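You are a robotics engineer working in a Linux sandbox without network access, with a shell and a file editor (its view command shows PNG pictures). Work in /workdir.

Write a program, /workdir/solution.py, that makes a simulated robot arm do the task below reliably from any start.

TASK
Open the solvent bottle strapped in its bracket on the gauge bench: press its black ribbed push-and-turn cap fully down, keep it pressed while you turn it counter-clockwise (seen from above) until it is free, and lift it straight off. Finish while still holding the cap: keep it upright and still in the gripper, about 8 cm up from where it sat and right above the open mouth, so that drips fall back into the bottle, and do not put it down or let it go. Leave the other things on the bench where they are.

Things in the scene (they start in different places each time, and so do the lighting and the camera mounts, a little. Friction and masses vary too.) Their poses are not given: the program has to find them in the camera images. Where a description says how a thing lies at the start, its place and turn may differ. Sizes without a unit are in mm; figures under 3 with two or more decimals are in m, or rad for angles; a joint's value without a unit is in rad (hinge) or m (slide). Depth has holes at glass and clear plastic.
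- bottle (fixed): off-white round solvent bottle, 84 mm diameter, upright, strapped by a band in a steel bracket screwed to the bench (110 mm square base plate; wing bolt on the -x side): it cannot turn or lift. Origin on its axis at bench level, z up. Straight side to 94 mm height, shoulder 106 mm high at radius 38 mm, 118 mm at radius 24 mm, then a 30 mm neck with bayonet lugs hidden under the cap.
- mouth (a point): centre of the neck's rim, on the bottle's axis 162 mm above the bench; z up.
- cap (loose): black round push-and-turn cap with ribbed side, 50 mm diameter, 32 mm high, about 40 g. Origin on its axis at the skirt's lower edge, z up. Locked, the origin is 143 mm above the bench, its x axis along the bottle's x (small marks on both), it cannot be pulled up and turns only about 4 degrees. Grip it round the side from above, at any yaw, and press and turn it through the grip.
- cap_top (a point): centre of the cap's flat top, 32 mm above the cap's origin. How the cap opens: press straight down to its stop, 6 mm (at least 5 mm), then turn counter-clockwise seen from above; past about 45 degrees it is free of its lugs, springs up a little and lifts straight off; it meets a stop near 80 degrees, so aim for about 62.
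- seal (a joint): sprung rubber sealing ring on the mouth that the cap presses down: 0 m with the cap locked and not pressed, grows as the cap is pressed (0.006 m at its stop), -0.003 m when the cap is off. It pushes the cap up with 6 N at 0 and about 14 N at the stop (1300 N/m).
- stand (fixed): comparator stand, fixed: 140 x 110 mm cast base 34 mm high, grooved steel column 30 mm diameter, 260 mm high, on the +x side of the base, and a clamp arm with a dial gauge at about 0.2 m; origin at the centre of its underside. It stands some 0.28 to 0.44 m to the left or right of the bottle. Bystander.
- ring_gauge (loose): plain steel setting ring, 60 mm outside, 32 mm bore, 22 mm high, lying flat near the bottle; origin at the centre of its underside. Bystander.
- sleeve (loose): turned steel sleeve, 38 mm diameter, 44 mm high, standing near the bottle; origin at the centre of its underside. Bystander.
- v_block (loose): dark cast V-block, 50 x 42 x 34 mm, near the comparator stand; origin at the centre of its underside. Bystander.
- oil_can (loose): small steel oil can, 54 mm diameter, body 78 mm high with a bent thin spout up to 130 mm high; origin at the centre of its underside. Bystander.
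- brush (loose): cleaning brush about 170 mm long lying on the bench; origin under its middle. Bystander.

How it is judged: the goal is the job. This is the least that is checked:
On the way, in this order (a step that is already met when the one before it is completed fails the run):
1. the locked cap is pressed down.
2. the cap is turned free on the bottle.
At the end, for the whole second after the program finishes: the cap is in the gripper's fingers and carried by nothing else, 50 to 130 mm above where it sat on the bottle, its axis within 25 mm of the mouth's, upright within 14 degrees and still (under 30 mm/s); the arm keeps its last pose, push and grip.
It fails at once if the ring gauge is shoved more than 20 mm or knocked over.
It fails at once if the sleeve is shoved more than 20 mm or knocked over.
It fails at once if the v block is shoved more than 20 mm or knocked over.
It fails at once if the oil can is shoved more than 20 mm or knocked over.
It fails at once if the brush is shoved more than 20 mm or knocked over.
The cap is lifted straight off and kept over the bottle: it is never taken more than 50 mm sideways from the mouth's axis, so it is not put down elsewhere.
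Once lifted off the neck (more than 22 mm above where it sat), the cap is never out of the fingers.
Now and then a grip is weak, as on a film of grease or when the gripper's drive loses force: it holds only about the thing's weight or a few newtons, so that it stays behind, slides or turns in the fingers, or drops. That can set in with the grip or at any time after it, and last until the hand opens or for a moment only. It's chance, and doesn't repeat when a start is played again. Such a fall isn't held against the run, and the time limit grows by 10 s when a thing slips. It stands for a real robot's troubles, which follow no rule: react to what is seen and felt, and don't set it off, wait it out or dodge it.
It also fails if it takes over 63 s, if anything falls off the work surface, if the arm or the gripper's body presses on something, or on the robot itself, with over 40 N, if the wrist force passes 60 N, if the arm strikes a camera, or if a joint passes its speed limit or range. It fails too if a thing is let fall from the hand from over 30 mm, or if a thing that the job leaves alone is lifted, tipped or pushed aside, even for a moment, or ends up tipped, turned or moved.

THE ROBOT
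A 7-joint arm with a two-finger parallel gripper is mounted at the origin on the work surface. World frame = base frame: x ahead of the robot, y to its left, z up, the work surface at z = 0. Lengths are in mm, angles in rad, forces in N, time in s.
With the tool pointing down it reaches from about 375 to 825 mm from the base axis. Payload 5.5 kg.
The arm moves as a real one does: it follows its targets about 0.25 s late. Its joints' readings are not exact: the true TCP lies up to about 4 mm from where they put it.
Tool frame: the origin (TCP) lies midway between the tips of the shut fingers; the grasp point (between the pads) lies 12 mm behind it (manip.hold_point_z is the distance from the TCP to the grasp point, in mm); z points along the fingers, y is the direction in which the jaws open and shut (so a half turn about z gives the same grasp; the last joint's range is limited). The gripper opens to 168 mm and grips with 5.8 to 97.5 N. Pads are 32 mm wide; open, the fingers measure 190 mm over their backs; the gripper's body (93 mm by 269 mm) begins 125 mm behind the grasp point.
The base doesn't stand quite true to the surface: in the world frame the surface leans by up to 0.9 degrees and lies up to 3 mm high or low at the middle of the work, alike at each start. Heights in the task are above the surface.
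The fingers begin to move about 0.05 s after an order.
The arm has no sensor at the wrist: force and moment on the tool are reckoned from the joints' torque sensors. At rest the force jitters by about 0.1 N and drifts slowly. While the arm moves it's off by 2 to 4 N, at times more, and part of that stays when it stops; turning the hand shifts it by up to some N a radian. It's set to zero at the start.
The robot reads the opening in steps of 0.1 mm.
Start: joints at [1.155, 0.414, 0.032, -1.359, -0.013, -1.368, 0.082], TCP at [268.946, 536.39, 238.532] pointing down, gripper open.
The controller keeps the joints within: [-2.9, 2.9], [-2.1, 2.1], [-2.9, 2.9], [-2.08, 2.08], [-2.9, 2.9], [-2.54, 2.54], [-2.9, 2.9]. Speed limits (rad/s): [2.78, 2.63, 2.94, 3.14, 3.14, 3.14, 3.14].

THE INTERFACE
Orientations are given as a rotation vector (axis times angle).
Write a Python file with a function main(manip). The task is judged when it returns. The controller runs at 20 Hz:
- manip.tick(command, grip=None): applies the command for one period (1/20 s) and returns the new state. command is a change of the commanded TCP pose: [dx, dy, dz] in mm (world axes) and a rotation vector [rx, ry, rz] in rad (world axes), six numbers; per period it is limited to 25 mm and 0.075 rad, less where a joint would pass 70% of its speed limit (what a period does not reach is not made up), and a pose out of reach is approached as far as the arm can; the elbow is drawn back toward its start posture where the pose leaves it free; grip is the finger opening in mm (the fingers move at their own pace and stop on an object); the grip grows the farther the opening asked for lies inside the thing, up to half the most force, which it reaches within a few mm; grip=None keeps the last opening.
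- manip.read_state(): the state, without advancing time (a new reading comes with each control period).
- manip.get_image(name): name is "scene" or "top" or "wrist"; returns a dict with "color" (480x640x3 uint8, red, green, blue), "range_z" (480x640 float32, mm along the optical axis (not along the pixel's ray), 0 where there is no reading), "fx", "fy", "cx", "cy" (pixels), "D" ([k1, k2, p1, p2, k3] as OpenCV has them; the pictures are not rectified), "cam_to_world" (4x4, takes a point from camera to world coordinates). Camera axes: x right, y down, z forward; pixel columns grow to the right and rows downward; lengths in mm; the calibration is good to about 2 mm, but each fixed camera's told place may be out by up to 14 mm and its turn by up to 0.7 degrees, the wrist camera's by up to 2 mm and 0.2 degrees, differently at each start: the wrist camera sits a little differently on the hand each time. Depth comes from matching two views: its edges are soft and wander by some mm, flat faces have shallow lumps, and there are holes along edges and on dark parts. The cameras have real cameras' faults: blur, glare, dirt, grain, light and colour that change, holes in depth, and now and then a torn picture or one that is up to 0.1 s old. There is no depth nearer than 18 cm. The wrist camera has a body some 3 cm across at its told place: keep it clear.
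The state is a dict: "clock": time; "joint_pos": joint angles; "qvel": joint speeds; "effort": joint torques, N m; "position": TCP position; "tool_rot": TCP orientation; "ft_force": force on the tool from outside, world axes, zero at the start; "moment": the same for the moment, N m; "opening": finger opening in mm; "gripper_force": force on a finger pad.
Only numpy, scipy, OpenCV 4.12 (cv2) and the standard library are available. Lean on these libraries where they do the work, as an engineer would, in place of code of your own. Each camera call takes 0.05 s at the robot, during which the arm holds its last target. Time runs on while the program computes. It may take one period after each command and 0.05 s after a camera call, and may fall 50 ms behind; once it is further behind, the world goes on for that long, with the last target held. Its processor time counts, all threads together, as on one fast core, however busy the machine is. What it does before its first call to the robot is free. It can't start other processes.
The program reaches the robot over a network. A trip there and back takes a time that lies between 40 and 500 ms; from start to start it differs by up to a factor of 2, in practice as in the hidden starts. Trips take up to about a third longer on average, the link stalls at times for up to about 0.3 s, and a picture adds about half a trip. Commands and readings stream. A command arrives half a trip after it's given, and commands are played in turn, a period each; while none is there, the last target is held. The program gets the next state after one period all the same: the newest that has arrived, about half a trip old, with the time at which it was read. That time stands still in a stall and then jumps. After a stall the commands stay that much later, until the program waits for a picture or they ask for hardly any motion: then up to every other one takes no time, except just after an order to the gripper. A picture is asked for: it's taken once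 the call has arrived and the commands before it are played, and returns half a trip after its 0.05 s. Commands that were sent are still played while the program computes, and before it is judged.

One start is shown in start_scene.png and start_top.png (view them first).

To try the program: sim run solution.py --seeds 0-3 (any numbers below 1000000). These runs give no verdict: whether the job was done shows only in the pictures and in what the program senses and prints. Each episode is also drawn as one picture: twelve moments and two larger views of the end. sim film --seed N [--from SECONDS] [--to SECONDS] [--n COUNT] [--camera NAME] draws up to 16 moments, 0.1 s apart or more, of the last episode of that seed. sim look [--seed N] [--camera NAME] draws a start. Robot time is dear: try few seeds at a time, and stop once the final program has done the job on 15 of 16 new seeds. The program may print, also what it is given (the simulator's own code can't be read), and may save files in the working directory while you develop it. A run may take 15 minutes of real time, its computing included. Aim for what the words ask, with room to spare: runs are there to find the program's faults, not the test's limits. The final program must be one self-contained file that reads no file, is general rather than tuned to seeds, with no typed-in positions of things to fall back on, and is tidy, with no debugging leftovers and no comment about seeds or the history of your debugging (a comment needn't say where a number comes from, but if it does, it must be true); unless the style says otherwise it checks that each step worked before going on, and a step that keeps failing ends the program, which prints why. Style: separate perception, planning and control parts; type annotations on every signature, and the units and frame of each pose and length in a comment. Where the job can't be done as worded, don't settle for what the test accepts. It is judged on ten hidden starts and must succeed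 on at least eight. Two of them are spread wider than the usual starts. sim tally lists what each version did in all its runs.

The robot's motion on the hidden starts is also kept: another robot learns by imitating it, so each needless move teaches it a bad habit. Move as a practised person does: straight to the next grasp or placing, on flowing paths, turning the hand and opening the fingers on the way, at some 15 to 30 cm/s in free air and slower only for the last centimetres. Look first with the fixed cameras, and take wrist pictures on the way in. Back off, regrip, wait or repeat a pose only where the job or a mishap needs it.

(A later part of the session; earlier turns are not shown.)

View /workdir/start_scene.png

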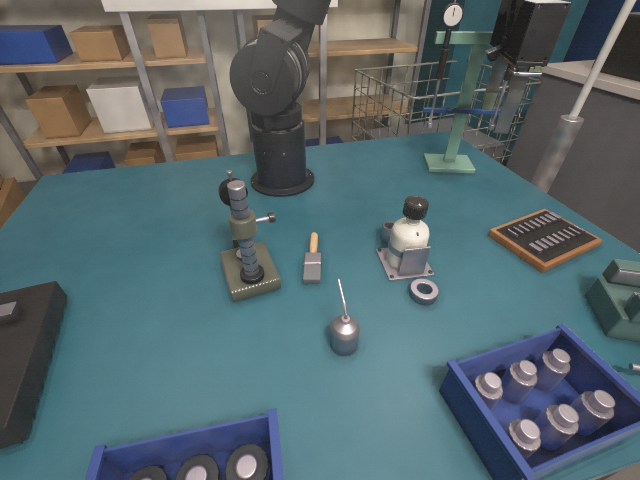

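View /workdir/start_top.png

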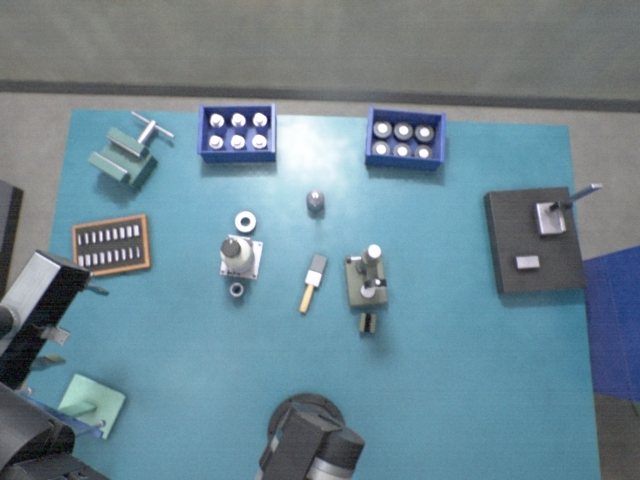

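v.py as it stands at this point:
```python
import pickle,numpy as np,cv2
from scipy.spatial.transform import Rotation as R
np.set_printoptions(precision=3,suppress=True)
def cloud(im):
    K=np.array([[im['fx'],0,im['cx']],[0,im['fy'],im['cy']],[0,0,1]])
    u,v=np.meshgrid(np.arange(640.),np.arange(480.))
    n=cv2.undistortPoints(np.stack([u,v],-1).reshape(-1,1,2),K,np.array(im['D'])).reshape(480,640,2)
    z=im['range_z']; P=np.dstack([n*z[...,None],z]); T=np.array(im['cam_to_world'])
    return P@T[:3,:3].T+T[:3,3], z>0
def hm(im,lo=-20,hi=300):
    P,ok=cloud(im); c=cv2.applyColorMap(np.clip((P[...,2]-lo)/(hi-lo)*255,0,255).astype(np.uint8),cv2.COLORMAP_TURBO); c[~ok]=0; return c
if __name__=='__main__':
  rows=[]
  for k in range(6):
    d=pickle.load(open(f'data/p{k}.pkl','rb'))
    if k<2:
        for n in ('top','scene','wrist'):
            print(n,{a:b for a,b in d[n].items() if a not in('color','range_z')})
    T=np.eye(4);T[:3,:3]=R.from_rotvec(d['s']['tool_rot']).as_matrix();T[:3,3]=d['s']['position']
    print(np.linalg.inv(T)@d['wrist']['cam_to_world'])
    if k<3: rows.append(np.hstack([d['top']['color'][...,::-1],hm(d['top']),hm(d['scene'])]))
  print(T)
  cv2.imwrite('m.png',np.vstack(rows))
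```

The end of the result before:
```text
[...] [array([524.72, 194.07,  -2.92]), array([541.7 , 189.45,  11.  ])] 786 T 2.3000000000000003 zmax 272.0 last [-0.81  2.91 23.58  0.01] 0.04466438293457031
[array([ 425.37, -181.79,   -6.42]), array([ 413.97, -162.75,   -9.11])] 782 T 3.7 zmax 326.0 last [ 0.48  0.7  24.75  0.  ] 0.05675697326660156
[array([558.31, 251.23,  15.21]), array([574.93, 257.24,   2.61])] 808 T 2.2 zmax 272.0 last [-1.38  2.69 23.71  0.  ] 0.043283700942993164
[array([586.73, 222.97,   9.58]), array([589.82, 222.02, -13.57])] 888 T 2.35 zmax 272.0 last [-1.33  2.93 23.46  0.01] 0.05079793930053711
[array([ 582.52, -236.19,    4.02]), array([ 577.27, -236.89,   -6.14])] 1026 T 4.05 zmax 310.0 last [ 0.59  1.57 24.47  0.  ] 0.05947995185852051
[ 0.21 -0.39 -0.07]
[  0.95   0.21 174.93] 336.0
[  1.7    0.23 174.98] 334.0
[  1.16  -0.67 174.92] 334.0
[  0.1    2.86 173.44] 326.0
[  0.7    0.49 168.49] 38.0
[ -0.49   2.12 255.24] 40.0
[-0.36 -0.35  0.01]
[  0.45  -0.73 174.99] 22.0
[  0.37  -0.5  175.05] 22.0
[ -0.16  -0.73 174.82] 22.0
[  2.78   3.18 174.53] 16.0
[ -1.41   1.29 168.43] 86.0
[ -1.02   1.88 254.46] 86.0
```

```bash
cd /workdir; python3 mk.py; sim run dev.py --seeds 2-7
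```

```text
seed 2: ran (15.67 s)
  peaks (forces smoothed over 0.04 s; joint_speed as a share of its limit): {'wrist_N': 22.1, 'joint_speed': 0.34}
  printed:
    The cap is off and held above the mouth.
    approach@0.8 grasp@3.5 press@5.1 turn@10.6 lift@12.3
    push 17..22 lat 6 travel 11.8..11.8 Mz 0.30 pressticks 110 pics 4
    data/r_532_193.pkl
seed 3: ran (12.61 s, 0.05 s of it while the program computed)
  peaks (forces smoothed over 0.04 s; joint_speed as a share of its limit): {'wrist_N': 39.25, 'joint_speed': 0.34}
  printed:
    The cap is off and held above the mouth.
    approach@0.8 grasp@4.8 press@6.4 turn@7.4 lift@9.2
    push 26..38 lat 13 travel 6.0..6.2 Mz 0.28 pressticks 21 pics 4
    data/r_462_-129.pkl
seed 4: stopped at 18.44 s: the force at the wrist passed 60 N (18.44 s, 0.06 s of it while the program computed)
  peaks (forces smoothed over 0.04 s; joint_speed as a share of its limit): {'wrist_N': 60.88, 'joint_speed': 0.38}
  printed:
    Attempt 1: the cap slipped up in the fingers.
    Attempt 2: the fingers slid down the cap.
    approach@0.7 grasp@3.4 press@5.1 turn@6.2 let_go_and_look@7.1
    push 5..40 lat 10 travel 4.9..6.8 Mz 0.26 pressticks 97 pics 5
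    data/r_586_224.pkl
seed 5: ran (12.87 s, 0.06 s of it while the program computed)
  peaks (forces smoothed over 0.04 s; joint_speed as a share of its limit): {'wrist_N': 37.94, 'joint_speed': 0.33}
  printed:
    The cap is off and held above the mouth.
    approach@0.9 grasp@5.3 press@6.9 turn@7.8 lift@9.5
    push 30..38 lat 16 travel 5.6..5.8 Mz 0.30 pressticks 18 pics 4
    data/r_580_-232.pkl
seed 6: ran (24.63 s)
  peaks (forces smoothed over 0.04 s; joint_speed as a share of its limit): {'wrist_N': 42.62, 'joint_speed': 0.34}
  printed:
    Attempt 1: the cap does not turn.
    Attempt 2: the grip gave way.
    Attempt 3: the grip gave way.
    The cap is off and held above the mouth.
    approach@0.7 grasp@3.8 press@5.5 turn@6.6 let_go_and_look@8.1 tug@11.8 lift@21.3
    push 29..41 lat 9 travel 6.1..6.3 Mz 0.35 pressticks 21 pics 7
    data/r_521_121.pkl
seed 7: ran (13.76 s, 0.06 s of it while the program computed)
  peaks (forces smoothed over 0.04 s; joint_speed as a share of its limit): {'wrist_N': 40.4, 'joint_speed': 0.34}
  printed:
    The cap is off and held above the mouth.
    approach@0.9 grasp@5.6 press@7.3 turn@8.4 lift@10.1
    push 28..40 lat 11 travel 5.6..5.8 Mz 0.32 pressticks 21 pics 4
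    data/r_497_-264.pkl
seed 2 drawn, picture: /workdir/pics/film_14_2.png
seed 3 drawn, picture: /workdir/pics/film_14_3.png
seed 4 drawn, picture: /workdir/pics/film_14_4.png
seed 5 drawn, picture: /workdir/pics/film_14_5.png
seed 6 drawn, picture: /workdir/pics/film_14_6.png
seed 7 drawn, picture: /workdir/pics/film_14_7.png
6 run
```

```bash
cd /workdir; cat > pr.py <<'E'
import pickle,sys,numpy as np,cv2
from v import *
np.set_printoptions(precision=1,suppress=True,linewidth=200)
s0,L,ims=pickle.load(open(sys.argv[1],'rb')); a,b,k=map(float,sys.argv[2:5])
yaw=lambda r:np.degrees(np.arctan2(*R.from_rotvec(r).as_matrix()[1::-1,0]))
for i,(t,c,s) in enumerate(L):
    if a<=s['clock']<=b and i%k==0:
        print(f"{t[:6]:6s} {s['clock']:.2f}",s0['position']+c[:3],s['position'],f"{yaw(s0['tool_rot'])+np.degrees(c[5]):.0f} {yaw(s['tool_rot']):.0f}",s['ft_force'],f"{s['moment'][2]:.2f} {s['opening']:.1f} {s['gripper_force']:.1f}")
W=[x for x in ims if x[1]=='wrist']; print([(x[0],round(x[3]['clock'],1)) for x in W])
cv2.imwrite(sys.argv[5] if len(sys.argv)>5 else 'm.png',np.vstack([np.hstack([x[2]['color'][100:380,180:440,::-1] for x in W]),np.hstack([hm(x[2],100,270)[100:380,180:440] for x in W])]))
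E
python3 pr.py data/r_532_193.pkl 4.3 11 3 a.png; python3 pr.py data/r_586_224.pkl 4.5 19 2 b.png
```

```bash
cd /workdir; python3 pr.py data/r_521_121.pkl 6.5 25 2 c.png
```

```text
grasp  4.33 [530.  189.2 150.3] [530.9 190.1 189.8] 20 20 [ 0.3 -1.7  0.8] -0.01 80.0 0.0
grasp  4.45 [530.  189.2 150.3] [530.4 189.7 177. ] 20 20 [-0.6 -0.2  1.3] -0.05 80.0 0.0
grasp  4.62 [530.  189.2 150.3] [530.  189.4 161.4] 20 20 [-1.4 -1.9  0.5] -0.14 80.0 0.0
grasp  4.77 [530.  189.2 150.3] [529.9 189.3 154.4] 20 20 [-0.5 -1.4 -0.1] -0.07 80.0 0.0
grasp  4.92 [530.  189.2 150.3] [530.3 189.4 152.1] 20 20 [-0.6 -1.8  1.2] -0.08 74.0 0.0
grasp  5.08 [530.  189.2 150.3] [530.3 189.3 150.8] 20 20 [-1.2 -0.8  6.6] -0.07 49.6 48.8
press  5.22 [530.1 189.2 149.2] [530.2 189.3 150. ] 20 20 [-1.6 -1.4  8.1] -0.11 49.6 48.8
press  5.34 [530.2 189.3 146.8] [530.2 189.3 149.4] 20 20 [-1.5 -1.1  8.9] -0.12 49.6 48.8
press  5.51 [530.2 189.3 144.5] [530.2 189.3 149.1] 20 20 [-2.3 -0.8  9.6] -0.15 49.6 48.7
press  5.68 [530.2 189.3 143.4] [530.2 189.3 148.4] 20 20 [-2.6 -1.5 10.5] -0.14 49.6 48.8
press  5.83 [530.2 189.3 143.4] [530.2 189.3 147. ] 20 20 [-3.4 -1.8 12.9] -0.14 49.6 48.7
press  5.98 [530.2 189.3 143.4] [530.3 189.3 145.2] 20 20 [-5.  -5.1 -5. ] -0.11 49.6 48.7
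press  6.13 [530.3 189.3 143.4] [530.4 189.3 144. ] 20 20 [-1.8 -2.1  8.3] -0.06 49.6 48.8
press  6.25 [530.3 189.3 143.4] [530.3 189.3 143.5] 20 20 [-1.  -2.4  9. ] -0.00 49.6 48.7
press  6.41 [530.3 189.3 143.4] [530.3 189.2 142.9] 20 20 [-1.  -2.7  9.4] -0.01 49.6 48.8
press  6.58 [530.3 189.3 142.3] [530.3 189.2 142.6] 20 20 [-1.9 -2.7  9.4] -0.08 49.6 48.8
press  6.69 [530.3 189.3 142.3] [530.3 189.3 142.6] 20 20 [-2.2 -2.6  9.2] -0.08 49.6 48.7
press  6.87 [530.3 189.3 142.3] [530.3 189.3 142.5] 20 20 [-2.4 -2.4 10. ] -0.07 49.6 48.7
press  6.99 [530.3 189.3 142.3] [530.3 189.3 142.1] 20 20 [-2.5 -2.1 10.8] -0.08 49.6 48.7
press  7.17 [530.3 189.3 142.3] [530.3 189.2 141.7] 20 20 [-2.9 -1.9 11.4] -0.11 49.6 48.7
press  7.33 [530.3 189.3 142.3] [530.3 189.3 141.6] 20 20 [-3.4 -2.  11.4] -0.13 49.6 48.7
press  7.47 [530.3 189.3 141.3] [530.3 189.3 141.6] 20 20 [-3.6 -1.9 11.6] -0.13 49.6 48.7
press  7.61 [530.3 189.3 141.3] [530.3 189.3 141.6] 20 20 [-3.3 -1.8 11.7] -0.13 49.6 48.7
press  7.77 [530.3 189.3 141.3] [530.3 189.3 141.5] 20 20 [-3.8 -1.8 11.6] -0.14 49.6 48.7
press  7.92 [530.3 189.3 141.3] [530.3 189.3 141. ] 20 20 [-3.4 -2.  11.9] -0.12 49.6 48.8
press  8.06 [530.3 189.3 141.3] [530.3 189.3 140.7] 20 20 [-2.9 -1.8 12.9] -0.07 49.6 48.7
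press  8.22 [530.3 189.3 141. ] [530.3 189.3 140.7] 20 20 [-3.2 -1.9 12.7] -0.08 49.6 48.7
press  8.38 [530.3 189.3 140.4] [530.3 189.3 140.7] 20 20 [-3.4 -2.  12.9] -0.10 49.6 48.7
press  8.53 [530.3 189.3 140.4] [530.3 189.3 140.6] 20 20 [-3.1 -1.9 12.6] -0.09 49.6 48.7
press  8.65 [530.3 189.3 140.4] [530.3 189.3 140.5] 20 20 [-3.2 -2.3 13.3] -0.08 49.6 48.7
press  8.82 [530.3 189.3 140.4] [530.3 189.3 140.1] 20 20 [-2.7 -2.5 13.3] -0.06 49.6 48.7
press  8.96 [530.3 189.3 140.4] [530.3 189.3 139.8] 20 20 [-2.6 -2.1 13.4] -0.03 49.6 48.8
press  9.13 [530.3 189.3 139.7] [530.3 189.3 139.8] 20 20 [-2.8 -2.4 12.9] -0.05 49.6 48.7
press  9.28 [530.3 189.3 139.5] [530.3 189.3 139.8] 20 20 [-2.5 -2.6 12.6] -0.05 49.6 48.7
press  9.43 [530.3 189.3 139.5] [530.3 189.3 139.8] 20 20 [-2.9 -2.6 13.2] -0.06 49.6 48.7
press  9.57 [530.3 189.3 139.5] [530.3 189.3 139.5] 20 20 [-3.7 -2.9 14.1] -0.11 49.6 48.8
press  9.72 [530.3 189.3 139.5] [530.3 189.3 139.2] 20 20 [-3.3 -2.6 14.6] -0.07 49.6 48.8
press  9.87 [530.3 189.3 139.5] [530.3 189.3 139.1] 20 20 [-3.5 -2.2 14.9] -0.09 49.6 48.7
press  10.01 [530.3 189.3 139. ] [530.3 189.3 138.9] 20 20 [-3.6 -2.5 14.7] -0.09 49.6 48.7
press  10.18 [530.3 189.3 138.7] [530.3 189.3 139. ] 20 20 [-3.5 -2.7 13.4] -0.09 49.6 48.7
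press  10.33 [530.3 189.3 138.7] [530.3 189.3 139. ] 20 20 [-3.4 -2.5 13.7] -0.07 49.6 48.7
press  10.43 [530.3 189.3 138.7] [530.3 189.3 138.8] 20 20 [-3.8 -2.7 16.4] -0.08 49.6 48.7
turn   10.62 [530.3 189.3 138.7] [530.3 189.3 138.7] 20 20 [-5.5 -2.6 22.6] -0.09 49.6 48.7
turn   10.77 [530.3 189.3 138.7] [530.3 189.3 138.7] 23 20 [-5.3 -2.8 21.3] -0.07 49.6 48.8
turn   10.92 [530.3 189.3 138.7] [530.3 189.3 138.7] 30 20 [-5.4 -2.9 21.6] -0.07 49.6 48.7
[('approach', 3.4), ('lift', 14.3)]
grasp  4.53 [593.8 227.6 149.8] [594.4 227.9 164.9] 21 21 [0.5 3.4 1.2] -0.09 80.0 0.0
grasp  4.62 [593.8 227.6 149.8] [594.  227.8 159.1] 21 21 [0.4 3.5 1.3] -0.09 80.0 0.0
grasp  4.68 [593.8 227.6 149.8] [593.7 227.7 155.6] 21 21 [ 0.9  3.6 -0.3] -0.08 80.0 0.0
grasp  4.82 [593.8 227.6 149.8] [593.7 227.7 152. ] 21 21 [0.7 3.  1.6] -0.07 80.0 0.0
grasp  4.92 [593.8 227.6 149.8] [594.  227.8 150.9] 21 21 [1.  4.2 1.7] -0.10 74.0 0.0
grasp  5.02 [593.8 227.6 149.8] [593.9 227.7 150.1] 21 21 [0.6 4.2 1. ] -0.10 56.3 0.0
press  5.12 [593.8 227.6 149.6] [593.9 227.5 149.5] 21 21 [-0.6  4.4  6.9] -0.12 49.6 48.7
press  5.22 [593.8 227.6 148.6] [593.9 227.5 149. ] 21 21 [0.5 4.  8. ] -0.09 49.6 48.7
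press  5.32 [593.9 227.5 147. ] [593.9 227.5 148.5] 21 21 [0.3 3.6 9.1] -0.06 49.6 48.8
press  5.41 [593.9 227.5 145.1] [593.9 227.5 148.4] 21 21 [0.2 3.8 8.9] -0.09 49.6 48.7
press  5.48 [593.9 227.5 143.5] [593.9 227.5 148.4] 21 21 [0.3 3.9 8.7] -0.08 49.6 48.7
press  5.62 [593.9 227.5 142.5] [593.9 227.5 148.3] 21 21 [-0.3  3.9  9. ] -0.09 49.6 48.7
press  5.72 [593.9 227.5 142.3] [593.9 227.5 147.8] 21 21 [-0.7  3.9 10. ] -0.10 49.6 48.8
press  5.82 [593.9 227.5 142.3] [593.9 227.5 146.9] 21 21 [-1.4  3.6 10.7] -0.11 49.6 48.7
press  5.92 [593.9 227.5 142.3] [593.9 227.5 145.7] 21 21 [-2.3  3.4 12.3] -0.12 49.6 48.7
press  6.02 [593.9 227.5 142.3] [593.9 227.5 144.6] 21 21 [-2.   3.8 13.3] -0.09 49.6 48.7
press  6.11 [593.9 227.5 142.3] [593.9 227.5 143.7] 21 21 [-2.7  3.3 16.6] -0.06 49.6 48.8
turn   6.19 [593.9 227.5 142.3] [593.9 227.5 143.5] 21 21 [-6.5  3.3 31.6] -0.07 49.6 48.7
turn   6.33 [593.9 227.5 142.4] [594.  227.5 143.4] 23 21 [-7.7  3.1 38.1] -0.07 49.6 48.7
turn   6.42 [593.9 227.5 142.4] [594.  227.5 143.3] 26 21 [-8.8  2.7 39.3] -0.06 49.6 48.7
turn   6.51 [593.9 227.5 142.5] [594.  227.5 143.3] 31 21 [-8.7  2.6 39.6] -0.07 49.6 48.7
turn   6.58 [594.  227.5 142.6] [594.  227.5 143.3] 36 21 [-9.1  2.6 39.9] -0.07 49.6 48.7
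turn   6.72 [594.  227.5 142.7] [594.  227.5 143.3] 42 21 [-8.9  2.8 40.3] -0.11 49.6 48.7
turn   6.83 [594.  227.5 142.8] [594.1 227.6 143.3] 49 22 [-8.9  4.3 41.1] -0.30 49.6 48.8
turn   6.92 [594.  227.5 142.8] [594.3 227.6 143.3] 56 24 [-7.   3.5 39.6] -0.24 49.6 48.7
turn   7.02 [594.1 227.6 142.9] [594.7 227.9 142.7] 62 28 [0.4 3.7 5.9] -0.13 49.6 33.3
let_go 7.12 [594.1 227.6 142.9] [593.8 227.3 140.8] 62 33 [1.8 2.  2.3] -0.18 49.8 29.5
let_go 7.22 [594.1 227.6 142.9] [593.5 227.2 140.4] 62 38 [1.  1.8 1.4] -0.12 49.9 29.5
let_go 7.32 [594.1 227.6 142.9] [593.5 227.2 140.5] 62 43 [1.3 0.8 0.3] -0.23 49.8 48.9
let_go 7.42 [594.1 227.6 142.9] [593.4 227.2 140.5] 62 49 [ 3.1  5.  -2.9] -1.87 49.6 48.8
let_go 7.49 [594.1 227.6 142.9] [593.5 227.4 140.7] 62 54 [-0.1  1.2  0.2] 0.02 58.5 0.0
let_go 7.62 [594.1 227.6 145.5] [593.5 227.8 141. ] 61 59 [ 1.2  0.8 -0. ] 0.09 77.5 0.0
let_go 7.72 [594.  227.6 152.4] [593.7 227.5 141.1] 57 60 [1.3 0.7 0.1] 0.09 79.7 0.0
let_go 7.82 [594.  227.6 162.2] [593.8 227.5 141.4] 51 61 [ 2.3  0.8 -0.5] 0.13 80.0 0.0
let_go 7.92 [593.9 227.6 173.4] [593.9 227.5 142. ] 44 62 [ 1.4  1.6 -0.1] 0.10 80.0 0.0
let_go 8.03 [593.9 227.6 184.5] [594.1 226.9 142.4] 37 62 [ 1.4  2.  -0.5] 0.10 80.0 0.0
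let_go 8.11 [593.8 227.6 194.3] [594.3 226.5 143.1] 32 61 [-0.3  0.5 -1.7] 0.03 80.0 0.0
let_go 8.22 [593.8 227.6 201.2] [594.9 226.8 147.8] 27 58 [ 0.2  1.9 -1.9] 0.04 80.0 0.0
let_go 8.32 [593.8 227.6 203.8] [595.1 227.  154.9] 26 54 [ 0.4  1.8 -2. ] 0.02 80.0 0.0
let_go 8.43 [593.8 227.6 203.8] [595.2 227.1 164.8] 26 48 [-0.5  2.3 -1.6] -0.01 80.0 0.0
let_go 8.52 [593.8 227.6 203.8] [595.4 227.1 174.2] 26 43 [ 0.6  1.6 -1.7] 0.05 80.0 0.0
let_go 8.62 [593.8 227.6 203.8] [595.7 227.1 184.9] 26 37 [-0.   1.5 -0.7] -0.03 80.0 0.0
grasp  9.20 [593.9 227.6 201.9] [594.2 227.4 203.6] 26 26 [ 0.4  3.8 -0.5] -0.08 80.0 0.0
grasp  9.30 [594.1 227.8 197. ] [594.2 227.4 203.9] 26 26 [ 0.2  3.1 -0.8] -0.08 80.0 0.0
grasp  9.40 [594.3 227.9 189.8] [594.1 227.4 204.1] 26 26 [ 0.2  3.3 -0.7] -0.08 80.0 0.0
grasp  9.51 [594.5 228.1 181.2] [594.1 227.4 204.1] 26 26 [ 0.2  3.2 -0.3] -0.08 80.0 0.0
grasp  9.60 [594.7 228.2 172.3] [594.2 227.5 203.9] 26 26 [0.  2.8 0.4] -0.06 80.0 0.0
grasp  9.70 [594.7 228.2 163.7] [595.3 228.  201.2] 26 26 [0.1 2.6 0.9] -0.07 80.0 0.0
grasp  9.81 [594.7 228.2 156.5] [595.  228.2 193.9] 26 26 [1.1 2.2 2.3] -0.03 80.0 0.0
grasp  9.91 [594.7 228.2 151.5] [594.5 228.9 184.5] 26 26 [-0.1  4.   1.3] -0.11 80.0 0.0
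grasp  9.99 [594.7 228.2 149.7] [594.2 229.3 176.4] 26 26 [0.  3.1 1.1] -0.08 80.0 0.0
grasp  10.09 [594.7 228.2 149.7] [594.  229.4 167.6] 26 26 [0.3 2.8 1.2] -0.07 80.0 0.0
grasp  10.19 [594.7 228.2 149.7] [594.  229.5 160.5] 26 26 [-0.1  4.4  1.3] -0.13 80.0 0.0
grasp  10.30 [594.7 228.2 149.7] [594.  229.4 155.1] 26 26 [-0.4  3.2  1.5] -0.11 80.0 0.0
grasp  10.41 [594.7 228.2 149.7] [594.4 229.  152.4] 26 26 [-1.   2.5  1.4] -0.11 80.0 0.0
grasp  10.51 [594.7 228.2 149.7] [594.8 228.8 151.5] 26 26 [-0.6  3.2  2.1] -0.12 74.0 0.0
grasp  10.60 [594.7 228.2 149.7] [595.  228.7 151.1] 26 26 [-0.5  3.8  1.8] -0.15 56.3 0.0
press  10.70 [594.8 228.2 149.6] [595.2 228.  150.9] 26 26 [-0.8  1.8  6.3] -0.16 49.6 48.8
press  10.81 [594.9 228.2 148.7] [595.2 228.  150.7] 26 26 [-0.8  1.5  7.2] -0.16 49.6 48.8
press  10.91 [595.  228.1 147.3] [595.2 228.  150.5] 26 26 [-1.1  2.   7.6] -0.18 49.6 48.8
press  11.00 [595.  228.1 145.8] [595.2 228.  150.4] 26 26 [-0.9  1.9  7.5] -0.16 49.6 48.8
press  11.11 [595.  228.1 144.4] [595.2 228.1 150.1] 26 26 [-1.7  1.8  8. ] -0.15 49.6 48.8
press  11.20 [595.1 228.1 143.5] [595.2 228.1 149.7] 26 26 [-2.2  1.8  8.9] -0.16 49.6 48.8
press  11.29 [595.1 228.1 143.4] [595.2 228.1 149. ] 26 26 [-3.1  2.   9.7] -0.16 49.6 48.8
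press  11.41 [595.1 228.1 143.4] [595.2 228.1 147.7] 26 26 [-3.7  2.3 11.1] -0.16 49.6 48.7
press  11.51 [595.1 228.1 143.4] [595.2 228.1 146.5] 26 26 [0.8 3.  2.1] -0.07 49.6 48.7
press  11.59 [595.2 228.1 143.4] [595.4 228.2 145.5] 26 26 [-1.4  1.7  7.7] -0.10 49.6 48.7
press  11.70 [595.2 228.1 143.4] [595.4 228.1 145. ] 26 26 [-1.1  2.2  7.6] -0.06 49.6 48.8
press  11.81 [595.3 228.1 143.4] [595.4 228.1 144.8] 26 26 [-0.8  2.2  8.5] -0.05 49.6 48.7
press  11.87 [595.3 228.1 143.4] [595.4 228.1 144.7] 26 26 [-0.9  2.1  8.3] -0.06 49.6 48.8
press  12.01 [595.3 228.1 143.4] [595.4 228.1 144.6] 26 26 [-1.2  2.1  8.5] -0.05 49.6 48.7
let_go 12.10 [595.3 228.1 143.4] [595.4 228.1 144.5] 26 26 [-1.4  1.9  8.6] -0.03 49.6 48.7
let_go 12.21 [595.3 228.1 143.4] [595.4 228.1 144.4] 26 26 [-1.8  2.2  8.6] -0.04 49.6 48.7
let_go 12.28 [595.3 228.1 143.4] [595.4 228.2 144.4] 26 26 [-2.   2.6  8.7] -0.04 49.9 10.1
let_go 12.41 [595.3 228.1 144.1] [595.6 228.7 144.1] 26 26 [0.8 4.2 2. ] -0.08 71.5 0.0
let_go 12.48 [595.2 228.1 149. ] [595.6 228.6 144. ] 25 26 [0.7 4.  1.2] -0.06 78.2 0.0
let_go 12.60 [595.  228.  157.4] [595.6 228.5 144. ] 25 26 [0.7 4.1 1.4] -0.08 79.8 0.0
let_go 12.71 [594.7 227.9 168. ] [595.6 228.5 143.9] 24 26 [0.5 4.  1.7] -0.09 80.0 0.0
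let_go 12.80 [594.4 227.8 179.2] [595.6 228.5 143.9] 23 26 [0.4 3.3 1.5] -0.07 80.0 0.0
let_go 12.88 [594.2 227.7 189.8] [594.5 228.  144.2] 22 25 [ 0.   4.2 -0.8] -0.12 80.0 0.0
let_go 13.01 [593.9 227.6 198.2] [593.6 227.4 151.9] 21 25 [ 0.2  3.7 -1.5] -0.10 80.0 0.0
let_go 13.10 [593.8 227.6 203.1] [594.7 227.7 161.9] 21 24 [-0.1  3.3 -1.5] -0.10 80.0 0.0
let_go 13.20 [593.8 227.6 203.8] [595.4 227.8 173.8] 21 23 [ 0.6  4.6 -0.5] -0.11 80.0 0.0
let_go 13.31 [593.8 227.6 203.8] [595.5 227.7 185.4] 21 22 [0.3 4.1 0. ] -0.09 80.0 0.0
let_go 13.40 [593.8 227.6 203.8] [595.4 227.5 193.2] 21 22 [-0.5  3.5 -1.2] -0.13 80.0 0.0
grasp  13.86 [593.8 227.6 203.3] [593.8 227.1 203.6] 21 21 [ 1.1  3.7 -1.5] -0.08 80.0 0.0
grasp  13.93 [593.9 227.7 199.8] [593.7 227.7 203.8] 21 21 [ 1.2  3.9 -1.1] -0.06 80.0 0.0
grasp  14.06 [594.2 227.9 193.6] [593.6 228.4 204.1] 21 21 [ 0.8  3.2 -0.4] -0.04 80.0 0.0
grasp  14.16 [594.4 228.2 185.6] [593.6 228.5 204.1] 21 21 [ 1.2  3.1 -0.5] -0.06 80.0 0.0
grasp  14.23 [594.6 228.4 176.7] [593.6 228.4 204.1] 21 21 [ 1.   3.6 -0.5] -0.07 80.0 0.0
grasp  14.36 [594.6 228.4 167.8] [594.5 228.6 203.5] 21 21 [0.4 3.6 0.7] -0.11 80.0 0.0
grasp  14.45 [594.6 228.4 159.8] [595.3 229.  199.9] 21 21 [0.5 3.2 1.9] -0.08 80.0 0.0
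grasp  14.55 [594.6 228.4 153.6] [595.  229.  192.2] 21 21 [0.9 3.2 2.3] -0.04 80.0 0.0
grasp  14.66 [594.6 228.4 150.1] [594.7 229.  181.8] 21 21 [0.6 3.8 1.4] -0.10 80.0 0.0
grasp  14.76 [594.6 228.4 149.6] [594.5 229.1 172.3] 21 21 [0.4 3.1 1.7] -0.08 80.0 0.0
grasp  14.85 [594.6 228.4 149.6] [594.5 229.2 164.8] 21 21 [-0.2  3.9  0.7] -0.15 80.0 0.0
grasp  14.96 [594.6 228.4 149.6] [594.5 229.  157.9] 21 21 [0.8 2.7 0.5] -0.04 80.0 0.0
grasp  15.06 [594.6 228.4 149.6] [594.8 228.2 153.9] 21 21 [0.1 2.6 1.1] -0.07 80.0 0.0
grasp  15.13 [594.6 228.4 149.6] [595.  227.9 152.3] 21 21 [1.  2.7 0.8] -0.05 80.0 0.0
grasp  15.24 [594.6 228.4 149.6] [595.1 228.3 151.3] 21 21 [0.4 3.3 0.5] -0.09 78.5 0.0
grasp  15.33 [594.6 228.4 149.6] [595.  228.7 150.9] 21 21 [0.5 3.1 0.7] -0.09 63.1 0.0
press  15.45 [594.7 228.4 149.5] [595.1 228.2 150.8] 21 21 [0.4 2.5 6.7] -0.16 49.6 48.8
press  15.55 [594.8 228.3 148.6] [595.1 228.2 150.8] 21 21 [-0.8  1.4  6.5] -0.15 49.6 48.8
press  15.64 [594.9 228.3 147.2] [595.1 228.2 150.7] 21 21 [-0.2  1.8  8. ] -0.15 49.6 48.8
press  15.72 [594.9 228.3 145.7] [595.1 228.2 150.6] 21 21 [-0.3  1.7  8.2] -0.14 49.6 48.8
press  15.85 [595.  228.2 144.3] [595.1 228.2 150.5] 21 21 [-0.7  1.4  8.7] -0.15 49.6 48.8
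press  15.95 [595.  228.2 143.5] [595.1 228.2 150.1] 21 21 [-1.3  2.2  8.5] -0.14 49.6 48.8
press  15.98 [595.  228.2 143.3] [595.1 228.2 149.8] 21 21 [-1.8  2.3  8.2] -0.18 49.6 48.8
press  16.15 [595.  228.2 143.3] [595.1 228.2 147.8] 21 21 [-3.3  2.3 11.6] -0.16 49.6 48.8
press  16.26 [595.1 228.2 143.3] [595.1 228.2 146.6] 21 21 [-3.8  2.6 11.1] -0.15 49.6 48.8
press  16.35 [595.1 228.2 143.3] [595.1 228.2 145.9] 21 21 [-3.7  1.8 12.8] -0.13 49.6 48.8
press  16.45 [595.1 228.2 143.3] [595.1 228.1 145.4] 21 21 [-4.   3.3 14. ] -0.13 49.6 48.8
press  16.55 [595.1 228.2 143.3] [595.1 228.1 145.2] 21 21 [-3.8  3.4 14.2] -0.12 49.6 48.8
press  16.66 [595.1 228.2 143.3] [595.1 228.1 145.1] 21 21 [-4.1  4.6 14.3] -0.12 49.6 48.8
press  16.75 [595.1 228.1 143.2] [595.1 228.1 145.1] 21 21 [-4.   4.5 14.5] -0.12 49.6 48.8
press  16.86 [595.1 228.1 142.6] [595.1 228.1 145.1] 21 21 [-3.8  4.5 14.4] -0.11 49.6 48.8
press  16.95 [595.1 228.1 142.6] [595.1 228.1 145. ] 21 21 [-4.3  4.1 14.5] -0.12 49.6 48.8
press  17.06 [595.1 228.1 142.6] [595.1 228.1 145. ] 21 21 [-3.6  3.8 14.4] -0.15 49.6 48.8
press  17.16 [595.1 228.1 142.6] [595.1 228.1 144.9] 21 21 [-4.4  3.2 14.8] -0.15 49.6 48.8
press  17.25 [595.1 228.1 142.6] [595.1 228.1 144.7] 21 21 [-3.9  2.6 15.2] -0.12 49.6 48.8
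press  17.35 [595.1 228.1 142.6] [595.1 228.1 144.7] 21 21 [-4.5  2.6 17.2] -0.14 49.6 48.8
press  17.46 [595.1 228.1 142.6] [595.1 228.2 144.7] 21 21 [-4.4  2.1 18.3] -0.13 49.6 48.8
press  17.55 [595.1 228.1 142.6] [595.1 228.1 144.7] 21 21 [-4.1  2.1 18.6] -0.12 49.6 48.8
press  17.66 [595.1 228.1 142.5] [595.1 228.1 144.7] 21 21 [-4.1  1.9 19.4] -0.13 49.6 48.8
press  17.76 [595.1 228.1 142.2] [595.1 228.2 144.6] 21 21 [-4.   1.5 19.9] -0.14 49.6 48.8
turn   17.86 [595.1 228.1 142.2] [595.1 228.2 144.6] 21 21 [-4.3  1.3 20.5] -0.13 49.6 48.8
turn   17.95 [595.1 228.2 142.2] [595.1 228.2 144.6] 23 21 [-4.1  1.1 21. ] -0.14 49.6 48.8
turn   18.06 [595.1 228.2 142.2] [595.1 228.2 144.6] 26 21 [-3.6  1.1 22.2] -0.14 49.6 48.8
turn   18.16 [595.1 228.2 142.2] [595.1 228.2 144.6] 30 21 [-4.3  0.2 24.7] -0.11 49.6 48.8
turn   18.24 [595.1 228.2 142.2] [595.1 228.2 144.5] 36 21 [-5.  -0.  30.1] -0.22 49.6 48.8
[('approach', 3.3), ('let_go_and_look', 9.1), ('let_go_and_look', 13.8)]
```

```text
press  6.56 [522.7 125.7 146.1] [522.8 125.7 147.5] 13 13 [-3.5 -2.6 25.8] 0.48 49.5 48.8
turn   6.64 [522.8 125.7 146.1] [522.8 125.7 147.4] 14 13 [-7.2 -2.8 34.8] 0.48 49.5 48.8
turn   6.75 [522.8 125.7 146.1] [522.8 125.7 147.3] 17 13 [-8.5 -2.4 41.3] 0.54 49.5 48.8
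turn   6.84 [522.8 125.7 146.2] [522.8 125.7 147.3] 20 13 [-6.9 -2.3 39.8] 0.57 49.5 48.8
turn   6.96 [522.8 125.7 146.3] [522.8 125.7 147.3] 26 13 [-7.4 -2.1 41. ] 0.57 49.5 48.8
turn   7.05 [522.8 125.7 146.4] [522.8 125.7 147.3] 31 13 [-8.4 -1.8 41.5] 0.35 49.5 48.8
turn   7.17 [522.8 125.7 146.5] [522.9 125.7 147.2] 38 15 [-7.7 -2.3 42.2] 0.27 49.5 48.8
turn   7.25 [522.8 125.7 146.5] [523.1 125.7 147.3] 45 17 [-6.6 -1.2 41.2] 0.32 49.5 48.8
turn   7.36 [522.9 125.7 146.6] [523.4 125.8 147.3] 51 21 [-4.4 -2.2 39.3] 0.27 49.5 48.7
turn   7.46 [523.1 125.7 146.7] [523.7 125.8 147.3] 58 25 [-4.4 -1.4 36. ] -0.01 49.5 48.7
turn   7.54 [523.3 125.8 146.7] [523.9 125.9 147.3] 64 30 [-1.8 -1.3 33.9] 0.22 49.5 48.7
turn   7.67 [523.5 125.8 146.7] [524.2 126.1 147.4] 69 37 [-2.1  0.7 31.6] -0.14 49.5 48.7
turn   7.76 [523.7 125.9 146.7] [524.1 126.3 147.4] 73 43 [-2.8  1.2 30.6] -0.23 49.5 48.7
turn   7.85 [523.8 126.  146.7] [523.9 126.4 147.3] 75 49 [-4.5  2.5 31.3] -0.27 49.5 48.7
turn   7.91 [523.8 126.1 146.7] [523.8 126.5 147.4] 76 53 [-5.2  2.  30.6] -0.36 49.5 48.7
turn   8.07 [523.8 126.3 146.7] [523.7 126.8 147.3] 76 62 [-10.1   3.6  33. ] -0.46 49.5 48.7
let_go 8.14 [523.8 126.3 146.7] [523.6 126.9 147.3] 76 65 [-12.8   2.2  34.4] -0.70 49.5 48.7
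let_go 8.26 [523.8 126.3 146.7] [523.5 127.  147.2] 76 70 [-15.9   3.4  36.9] -0.47 49.5 48.8
let_go 8.35 [523.8 126.3 146.7] [523.4 127.1 147.2] 76 73 [-18.8   3.2  39.5] -0.51 49.5 48.8
let_go 8.46 [523.8 126.3 146.7] [524.  126.8 146.9] 76 74 [-3.   0.4  0.2] -0.39 57.0 0.0
let_go 8.56 [523.8 126.3 147.4] [524.  126.8 146.8] 76 75 [-2.   0.4  1.1] -0.22 74.9 0.0
let_go 8.66 [523.7 126.2 152.4] [524.  126.3 146.9] 74 76 [-2.2  1.3  0.7] -0.17 79.4 0.0
let_go 8.72 [523.5 126.1 160.9] [523.9 125.3 147. ] 72 76 [-1.6  1.   1. ] -0.11 79.8 0.0
let_go 8.86 [523.3 126.  171.5] [523.2 124.7 147.1] 69 76 [-2.   0.3  0.7] -0.20 80.0 0.0
let_go 8.96 [523.1 125.9 182.9] [523.3 125.5 147.3] 66 76 [-2.1  0.8 -0. ] -0.16 80.0 0.0
let_go 9.06 [522.9 125.7 193.5] [525.  126.7 149.1] 63 75 [-0.7  0.5 -0.6] -0.14 80.0 0.0
let_go 9.16 [522.8 125.6 202.1] [524.1 126.5 152.6] 60 74 [-2.3 -0.1 -1.5] -0.33 80.0 0.0
let_go 9.26 [522.7 125.6 207. ] [523.6 126.2 158.9] 59 72 [-0.4 -0.2 -2. ] -0.06 80.0 0.0
let_go 9.36 [522.7 125.6 207.7] [523.7 126.1 168.3] 59 69 [-0.9 -0.3 -1.6] -0.17 80.0 0.0
let_go 9.47 [522.7 125.6 207.7] [523.9 126.1 179.6] 59 66 [-1.2 -0.2 -1.1] -0.21 80.0 0.0
let_go 9.57 [522.7 125.6 207.7] [524.1 126.1 189.4] 59 63 [ 0.3  0.2 -1. ] 0.03 80.0 0.0
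grasp  10.07 [522.7 125.6 207.2] [522.8 125.7 207.2] 59 59 [-0.2  1.9 -0.8] 0.10 80.0 0.0
grasp  10.19 [522.8 125.9 203.9] [522.8 125.7 207.7] 59 59 [-0.3  0.8 -0.2] 0.02 80.0 0.0
grasp  10.30 [522.9 126.3 198. ] [522.8 125.8 207.9] 59 59 [-0.1  0.5 -0.5] 0.00 80.0 0.0
grasp  10.40 [523.1 126.7 190.5] [522.8 125.8 208. ] 59 59 [-0.6  0.2 -0.4] -0.09 80.0 0.0
grasp  10.48 [523.2 127.1 182.1] [522.8 125.8 208. ] 59 59 [-0.4  0.4 -0.5] -0.04 80.0 0.0
grasp  10.48 [523.3 127.2 173.7] [522.8 125.8 208. ] 59 59 [-0.4  0.4 -0.5] -0.04 80.0 0.0
grasp  10.70 [523.3 127.2 166.2] [524.4 126.6 206.6] 59 59 [-1.6 -0.3  2.3] -0.36 80.0 0.0
grasp  10.80 [523.3 127.2 160.3] [524.  126.9 201.3] 59 59 [0.1 0.1 1.6] 0.06 80.0 0.0
grasp  10.90 [523.3 127.2 157. ] [523.5 127.  194.4] 59 59 [-1.3 -1.3  1.4] -0.29 80.0 0.0
grasp  10.99 [523.3 127.2 156.5] [523.5 127.2 187.6] 59 59 [-0.1 -0.2  1.4] -0.04 80.0 0.0
grasp  11.09 [523.3 127.2 156.5] [523.4 127.3 179.7] 59 59 [-0.7 -0.4  1.4] -0.14 80.0 0.0
grasp  11.20 [523.3 127.2 156.5] [523.2 127.3 171.6] 59 58 [ 1.2 -0.2  1.4] 0.16 80.0 0.0
grasp  11.28 [523.3 127.2 156.5] [523.1 127.3 166.7] 59 58 [-0.5 -0.4  2. ] -0.08 80.0 0.0
grasp  11.39 [523.3 127.2 156.5] [523.1 127.3 161.3] 59 58 [-1.1 -0.3  1.2] -0.17 80.0 0.0
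grasp  11.49 [523.3 127.2 156.5] [523.2 127.4 159.1] 59 58 [-0.1 -0.   1.5] -0.04 80.0 0.0
grasp  11.59 [523.3 127.2 156.5] [523.5 127.5 158.2] 59 58 [-0.  -0.5  1.3] -0.02 72.6 0.0
grasp  11.67 [523.3 127.2 156.5] [523.6 127.5 157.9] 59 59 [ 0.2 -0.8  1.5] -0.04 58.1 0.0
tug    11.81 [523.3 127.3 156.5] [523.6 127.5 157.6] 59 59 [-0.4 -0.4  3.5] -0.06 49.5 48.8
tug    11.90 [523.4 127.3 156.6] [523.6 127.5 157.4] 59 59 [-0.7 -0.3  3.2] -0.10 49.5 48.8
let_go 11.99 [523.4 127.4 156.7] [523.6 127.5 157.2] 59 59 [-0.4 -0.3  1.9] -0.10 49.9 3.6
let_go 12.08 [523.4 127.4 156.7] [523.5 127.5 157.1] 59 59 [-0.3 -0.4  2. ] -0.13 49.9 2.6
let_go 12.15 [523.4 127.4 156.7] [523.5 127.4 157. ] 59 59 [-0.1 -0.6  1.5] -0.15 49.9 2.6
let_go 12.22 [523.4 127.4 156.7] [523.4 127.4 157. ] 59 59 [-0.3 -0.7  1.8] -0.17 49.9 2.6
let_go 12.39 [523.4 127.4 156.7] [523.2 127.5 156.8] 59 59 [-1.  -1.   2.3] -0.21 66.8 0.0
let_go 12.50 [523.4 127.3 158.9] [523.1 127.5 156.7] 59 59 [-0.6 -0.8  2.4] -0.15 78.6 0.0
let_go 12.60 [523.3 127.1 164.7] [523.1 127.4 156.7] 61 59 [-0.2 -1.1  2.3] -0.09 79.8 0.0
let_go 12.70 [523.2 126.8 172.8] [523.  127.4 156.7] 63 59 [-0.2 -1.2  2. ] -0.11 80.0 0.0
let_go 12.80 [523.1 126.5 182.2] [523.  127.4 156.6] 66 59 [-0.1 -1.2  2. ] -0.08 80.0 0.0
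let_go 12.89 [522.9 126.1 191.5] [523.  127.4 156.6] 68 59 [ 0.1 -0.7  1.9] -0.04 80.0 0.0
let_go 13.00 [522.8 125.8 199.7] [523.6 127.6 157.2] 71 59 [-0.4  0.1  0.7] -0.12 80.0 0.0
let_go 13.07 [522.7 125.6 205.5] [522.9 127.4 158.7] 72 60 [-0.1 -0.3 -1.4] -0.09 80.0 0.0
let_go 13.18 [522.7 125.6 207.7] [522.1 127.8 164.3] 73 61 [-0.2  0.2 -2.2] -0.00 80.0 0.0
let_go 13.30 [522.7 125.6 207.7] [522.6 128.5 174.1] 73 64 [-1.2  0.3 -2.1] -0.18 80.0 0.0
let_go 13.36 [522.7 125.6 207.7] [522.7 128.4 179.3] 73 65 [-1.4 -0.  -0.9] -0.22 80.0 0.0
let_go 13.51 [522.7 125.6 207.7] [522.9 127.9 192. ] 73 69 [-0.6  0.2 -1. ] -0.09 80.0 0.0
grasp  14.15 [522.7 125.7 205.9] [522.7 126.2 207.7] 73 73 [-1.4  0.4 -1.4] -0.17 80.0 0.0
grasp  14.22 [522.7 126.1 201.2] [522.7 126.2 207.8] 73 73 [-1.5  0.8 -1.4] -0.15 80.0 0.0
grasp  14.34 [522.8 126.6 194.4] [522.8 126.2 208. ] 73 73 [-1.1  0.9 -1.5] -0.08 80.0 0.0
grasp  14.45 [522.9 127.  186.3] [522.8 126.2 208. ] 73 73 [-1.2  1.  -1.5] -0.08 80.0 0.0
grasp  14.55 [522.9 127.3 177.8] [522.8 126.2 208. ] 73 73 [-1.3  0.8 -1.5] -0.10 80.0 0.0
grasp  14.59 [522.9 127.4 169.7] [523.  126.3 208. ] 73 73 [-2.1  0.9 -0.7] -0.14 80.0 0.0
grasp  14.59 [522.9 127.4 162.9] [523.  126.3 208. ] 73 73 [-2.1  0.9 -0.7] -0.14 80.0 0.0
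grasp  14.83 [522.9 127.4 158.2] [524.1 125.4 195.6] 73 73 [-1.3  0.2  2.1] -0.16 80.0 0.0
grasp  14.95 [522.9 127.4 156.5] [522.9 125.6 187.7] 73 73 [-1.6 -0.1  0.8] -0.18 80.0 0.0
grasp  15.05 [522.9 127.4 156.5] [522.9 126.6 184.5] 73 73 [-1.4 -0.9  1.1] -0.26 80.0 0.0
grasp  15.13 [522.9 127.4 156.5] [523.7 127.2 182.2] 73 73 [-0.8  0.7  2.2] -0.11 80.0 0.0
grasp  15.25 [522.9 127.4 156.5] [523.6 127.5 176.1] 73 73 [-1.1  0.6  2.3] -0.10 80.0 0.0
grasp  15.34 [522.9 127.4 156.5] [523.1 127.4 170. ] 73 73 [-1.2  0.   2.2] -0.16 80.0 0.0
grasp  15.43 [522.9 127.4 156.5] [522.8 127.4 164.4] 73 73 [-1.   1.1  1. ] -0.03 80.0 0.0
grasp  15.52 [522.9 127.4 156.5] [522.6 127.4 160.9] 73 73 [-2.2 -0.3  2. ] -0.33 80.0 0.0
grasp  15.64 [522.9 127.4 156.5] [522.9 127.5 158.5] 73 73 [-2.2  0.7  1.5] -0.22 80.0 0.0
grasp  15.75 [522.9 127.4 156.5] [523.2 127.6 157.9] 73 73 [-1.4  1.4  1.3] -0.04 75.2 0.0
grasp  15.83 [522.9 127.4 156.5] [523.2 127.6 157.7] 73 73 [-0.8  1.   1. ] 0.01 59.7 0.0
tug    15.95 [522.9 127.4 156.5] [523.2 127.6 157.4] 73 73 [-1.   0.9  2.4] -0.05 49.6 48.8
tug    16.04 [523.  127.5 156.6] [523.2 127.6 157.3] 73 73 [-0.5  0.8  2.7] -0.09 49.6 48.8
tug    16.12 [523.1 127.5 156.7] [523.2 127.6 157.1] 73 73 [-1.1  0.5  2.1] -0.10 50.2 11.4
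let_go 16.24 [523.1 127.5 156.7] [523.  127.5 156.9] 73 73 [-1.2  0.3  1.7] -0.16 50.0 1.2
let_go 16.34 [523.1 127.5 156.7] [522.8 127.5 156.8] 73 73 [-1.1  0.1  1.8] -0.19 50.0 1.1
let_go 16.45 [523.1 127.5 156.7] [522.7 127.5 156.7] 73 73 [-0.8 -0.   2. ] -0.15 50.0 1.1
let_go 16.55 [523.1 127.5 156.7] [522.6 127.4 156.6] 73 73 [-0.6  0.3  1.7] -0.10 50.0 1.1
let_go 16.62 [523.1 127.5 156.7] [522.5 127.4 156.5] 73 73 [-0.3  0.2  1.1] -0.07 50.0 1.1
let_go 16.76 [523.1 127.5 156.7] [522.3 127.4 156.4] 73 73 [-0.4 -0.2  1.4] -0.07 65.1 0.0
let_go 16.85 [523.1 127.4 158.9] [522.2 127.4 156.3] 73 73 [-0.6 -0.4  1.4] -0.15 77.7 0.0
let_go 16.94 [523.  127.2 164.6] [522.4 127.5 156.4] 73 73 [-1.  -0.   1.1] -0.13 79.7 0.0
let_go 17.05 [523.  126.9 172.8] [523.1 127.7 156.8] 74 73 [-0.8 -0.1  0.6] -0.12 80.0 0.0
let_go 17.05 [522.9 126.5 182.2] [523.1 127.7 156.8] 75 73 [-0.8 -0.1  0.6] -0.12 80.0 0.0
let_go 17.23 [522.8 126.2 191.5] [523.5 127.8 157.1] 75 73 [-1.5  0.4  0.4] -0.16 80.0 0.0
let_go 17.35 [522.7 125.9 199.7] [523.7 127.9 157.2] 76 73 [-1.3  0.7 -0. ] -0.10 80.0 0.0
let_go 17.45 [522.7 125.7 205.5] [524.  127.9 158. ] 76 73 [-1.5  0.5  0.1] -0.18 80.0 0.0
let_go 17.54 [522.7 125.6 207.7] [523.  127.6 159.8] 76 73 [-1.8  0.2 -1.5] -0.24 80.0 0.0
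let_go 17.62 [522.7 125.6 207.7] [522.4 127.6 163.9] 76 74 [-2.   0.6 -2.2] -0.24 80.0 0.0
let_go 17.73 [522.7 125.6 207.7] [522.5 127.7 172.2] 76 74 [-1.7  0.2 -1. ] -0.25 80.0 0.0
let_go 17.85 [522.7 125.6 207.7] [522.8 127.7 184.3] 76 75 [-1.8  1.5 -0.5] -0.08 80.0 0.0
grasp  18.39 [522.6 125.7 205.9] [522.7 125.8 207.1] 76 76 [-1.7  0.5 -0.3] -0.17 80.0 0.0
grasp  18.51 [522.5 125.9 201.2] [522.7 125.8 207.5] 76 76 [-1.7  0.6 -0.5] -0.17 80.0 0.0
grasp  18.61 [522.4 126.2 194.4] [522.7 125.8 207.8] 76 76 [-1.8  0.6 -0.6] -0.19 80.0 0.0
grasp  18.72 [522.2 126.4 186.4] [522.8 125.8 207.9] 76 76 [-1.6  0.3 -0.8] -0.20 80.0 0.0
grasp  18.82 [522.2 126.6 177.9] [522.8 125.8 207.9] 76 76 [-1.7  0.4 -0.8] -0.21 80.0 0.0
grasp  18.90 [522.1 126.6 169.8] [523.2 125.9 207.8] 76 76 [-1.7  0.1 -0.2] -0.18 80.0 0.0
grasp  18.98 [522.1 126.6 163. ] [524.4 126.3 205.7] 76 76 [-1.6  0.1  1.7] -0.26 80.0 0.0
grasp  19.11 [522.1 126.6 158.3] [523.8 126.2 197.5] 76 76 [-1.  -0.5  2.4] -0.16 80.0 0.0
grasp  19.20 [522.1 126.6 156.6] [523.2 126.1 189.6] 76 76 [-0.9  0.2  1.8] -0.08 80.0 0.0
grasp  19.31 [522.1 126.6 156.6] [522.8 125.8 180.2] 76 76 [-0.9  1.1  1.8] 0.01 80.0 0.0
grasp  19.39 [522.1 126.6 156.6] [522.4 126.1 173.6] 76 76 [-1.5  0.2  1.4] -0.16 80.0 0.0
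grasp  19.46 [522.1 126.6 156.6] [522.3 126.4 168.9] 76 76 [-1.9 -0.4  0.9] -0.33 80.0 0.0
grasp  19.61 [522.1 126.6 156.6] [522.1 126.7 161.5] 76 76 [-1.1 -0.6  1.1] -0.21 80.0 0.0
grasp  19.68 [522.1 126.6 156.6] [522.1 126.7 159.8] 76 76 [-1.1  0.6  1.8] -0.11 80.0 0.0
grasp  19.82 [522.1 126.6 156.6] [522.5 126.8 158.2] 76 76 [-1.9  0.1  2.7] -0.26 71.1 0.0
grasp  19.89 [522.1 126.6 156.6] [522.5 126.9 157.9] 76 76 [-1.8  0.5  2.8] -0.19 56.3 0.0
tug    20.00 [522.2 126.7 156.6] [522.5 126.9 157.7] 76 76 [-1.9  0.9  4.2] -0.17 49.5 48.8
tug    20.10 [522.3 126.7 156.7] [522.5 126.9 157.5] 76 76 [-1.7  1.   4.1] -0.13 49.5 48.7
tug    20.15 [522.4 126.8 156.8] [522.5 126.9 157.4] 76 76 [-1.5  1.4  4.3] -0.08 49.5 48.8
tug    20.15 [522.4 126.8 156.9] [522.5 126.9 157.4] 76 76 [-1.5  1.4  4.3] -0.08 49.5 48.8
tug    20.40 [522.4 126.8 157. ] [522.5 126.9 157.2] 76 76 [-0.7  1.2  4.7] -0.15 49.5 48.8
tug    20.48 [522.5 126.8 157.1] [522.5 126.9 157.1] 76 76 [-0.5  1.   4.8] -0.20 49.5 48.8
tug    20.61 [522.5 126.8 157.1] [522.4 126.9 157. ] 76 76 [-0.3  0.3  4.9] -0.24 49.5 48.8
tug    20.71 [522.5 126.8 157.1] [522.4 126.9 157. ] 76 76 [-0.1  0.5  4.7] -0.19 49.5 48.7
tug    20.81 [522.5 126.8 157.1] [522.3 126.9 156.9] 76 76 [0.  0.5 4.8] -0.19 49.5 48.8
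tug    20.88 [522.5 126.8 157.1] [522.3 126.9 156.9] 76 76 [-0.1  0.2  4.8] -0.22 49.5 48.8
tug    21.00 [522.5 126.8 157.1] [522.2 126.9 156.8] 76 76 [-0.2  0.3  4.9] -0.23 49.5 48.8
tug    21.09 [522.5 126.8 157.1] [522.2 126.9 156.8] 76 76 [0.1 0.2 4.8] -0.25 49.5 48.7
tug    21.21 [522.5 126.8 157.1] [522.3 126.9 156.9] 76 76 [-3.5 -0.9  3.8] -0.27 49.5 48.8
lift   21.29 [522.5 126.8 158.6] [522.5 127.  157. ] 76 76 [-3.1 -0.5  4. ] -0.22 49.5 48.7
lift   21.42 [522.5 126.8 162.7] [522.7 127.1 157.3] 76 76 [-2.7 -0.7  3.8] -0.27 49.5 48.7
lift   21.51 [522.5 126.8 169. ] [522.7 127.1 157.4] 76 76 [-3.  -0.1  3.5] -0.31 49.5 48.8
lift   21.59 [522.5 126.8 176.9] [522.7 127.1 157.5] 76 76 [-2.4 -0.6  3.3] -0.25 49.5 48.7
lift   21.72 [522.5 126.8 185.9] [522.7 127.1 157.9] 76 76 [-2.  -0.1  0.8] -0.30 49.5 48.8
lift   21.81 [522.5 126.8 195.4] [522.1 127.  158.9] 76 76 [-1.6  0.3 -0.6] -0.17 49.5 48.7
lift   21.90 [522.5 126.8 204.9] [521.6 126.9 161.2] 76 76 [-2.1  0.9 -2. ] -0.22 49.5 48.7
lift   22.01 [522.5 126.8 213.8] [521.7 127.1 167.5] 76 76 [-0.9  0.5 -2. ] -0.07 49.5 48.7
lift   22.11 [522.5 126.8 221.7] [522.2 127.4 176. ] 76 76 [-2.3  0.5 -1.7] -0.25 49.5 48.8
lift   22.20 [522.5 126.8 228. ] [522.4 127.7 184.4] 76 76 [-1.9  0.3 -0.8] -0.23 49.5 48.7
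lift   22.30 [522.5 126.8 232.2] [522.5 127.6 193.7] 76 76 [-2.4  1.4 -2.1] -0.18 49.5 48.7
lift   22.41 [522.5 126.8 233.7] [522.6 127.5 203.6] 76 76 [-2.4 -0.2 -1.9] -0.37 49.5 48.8
lift   22.49 [522.5 126.8 233.7] [522.6 128.  210.7] 76 76 [-2.8  0.4 -1.8] -0.39 49.5 48.7
lift   22.62 [522.5 126.8 233.7] [522.7 127.9 220.3] 76 76 [-1.7  0.5 -2.4] -0.20 49.5 48.7
lift   22.69 [522.5 126.8 233.7] [522.8 127.6 224.9] 76 76 [-1.5  1.4 -1.9] -0.09 49.5 48.8
[('approach', 3.8), ('let_go_and_look', 10.1), ('let_go_and_look', 14.1), ('let_go_and_look', 18.3), ('lift', 23.2)]
```

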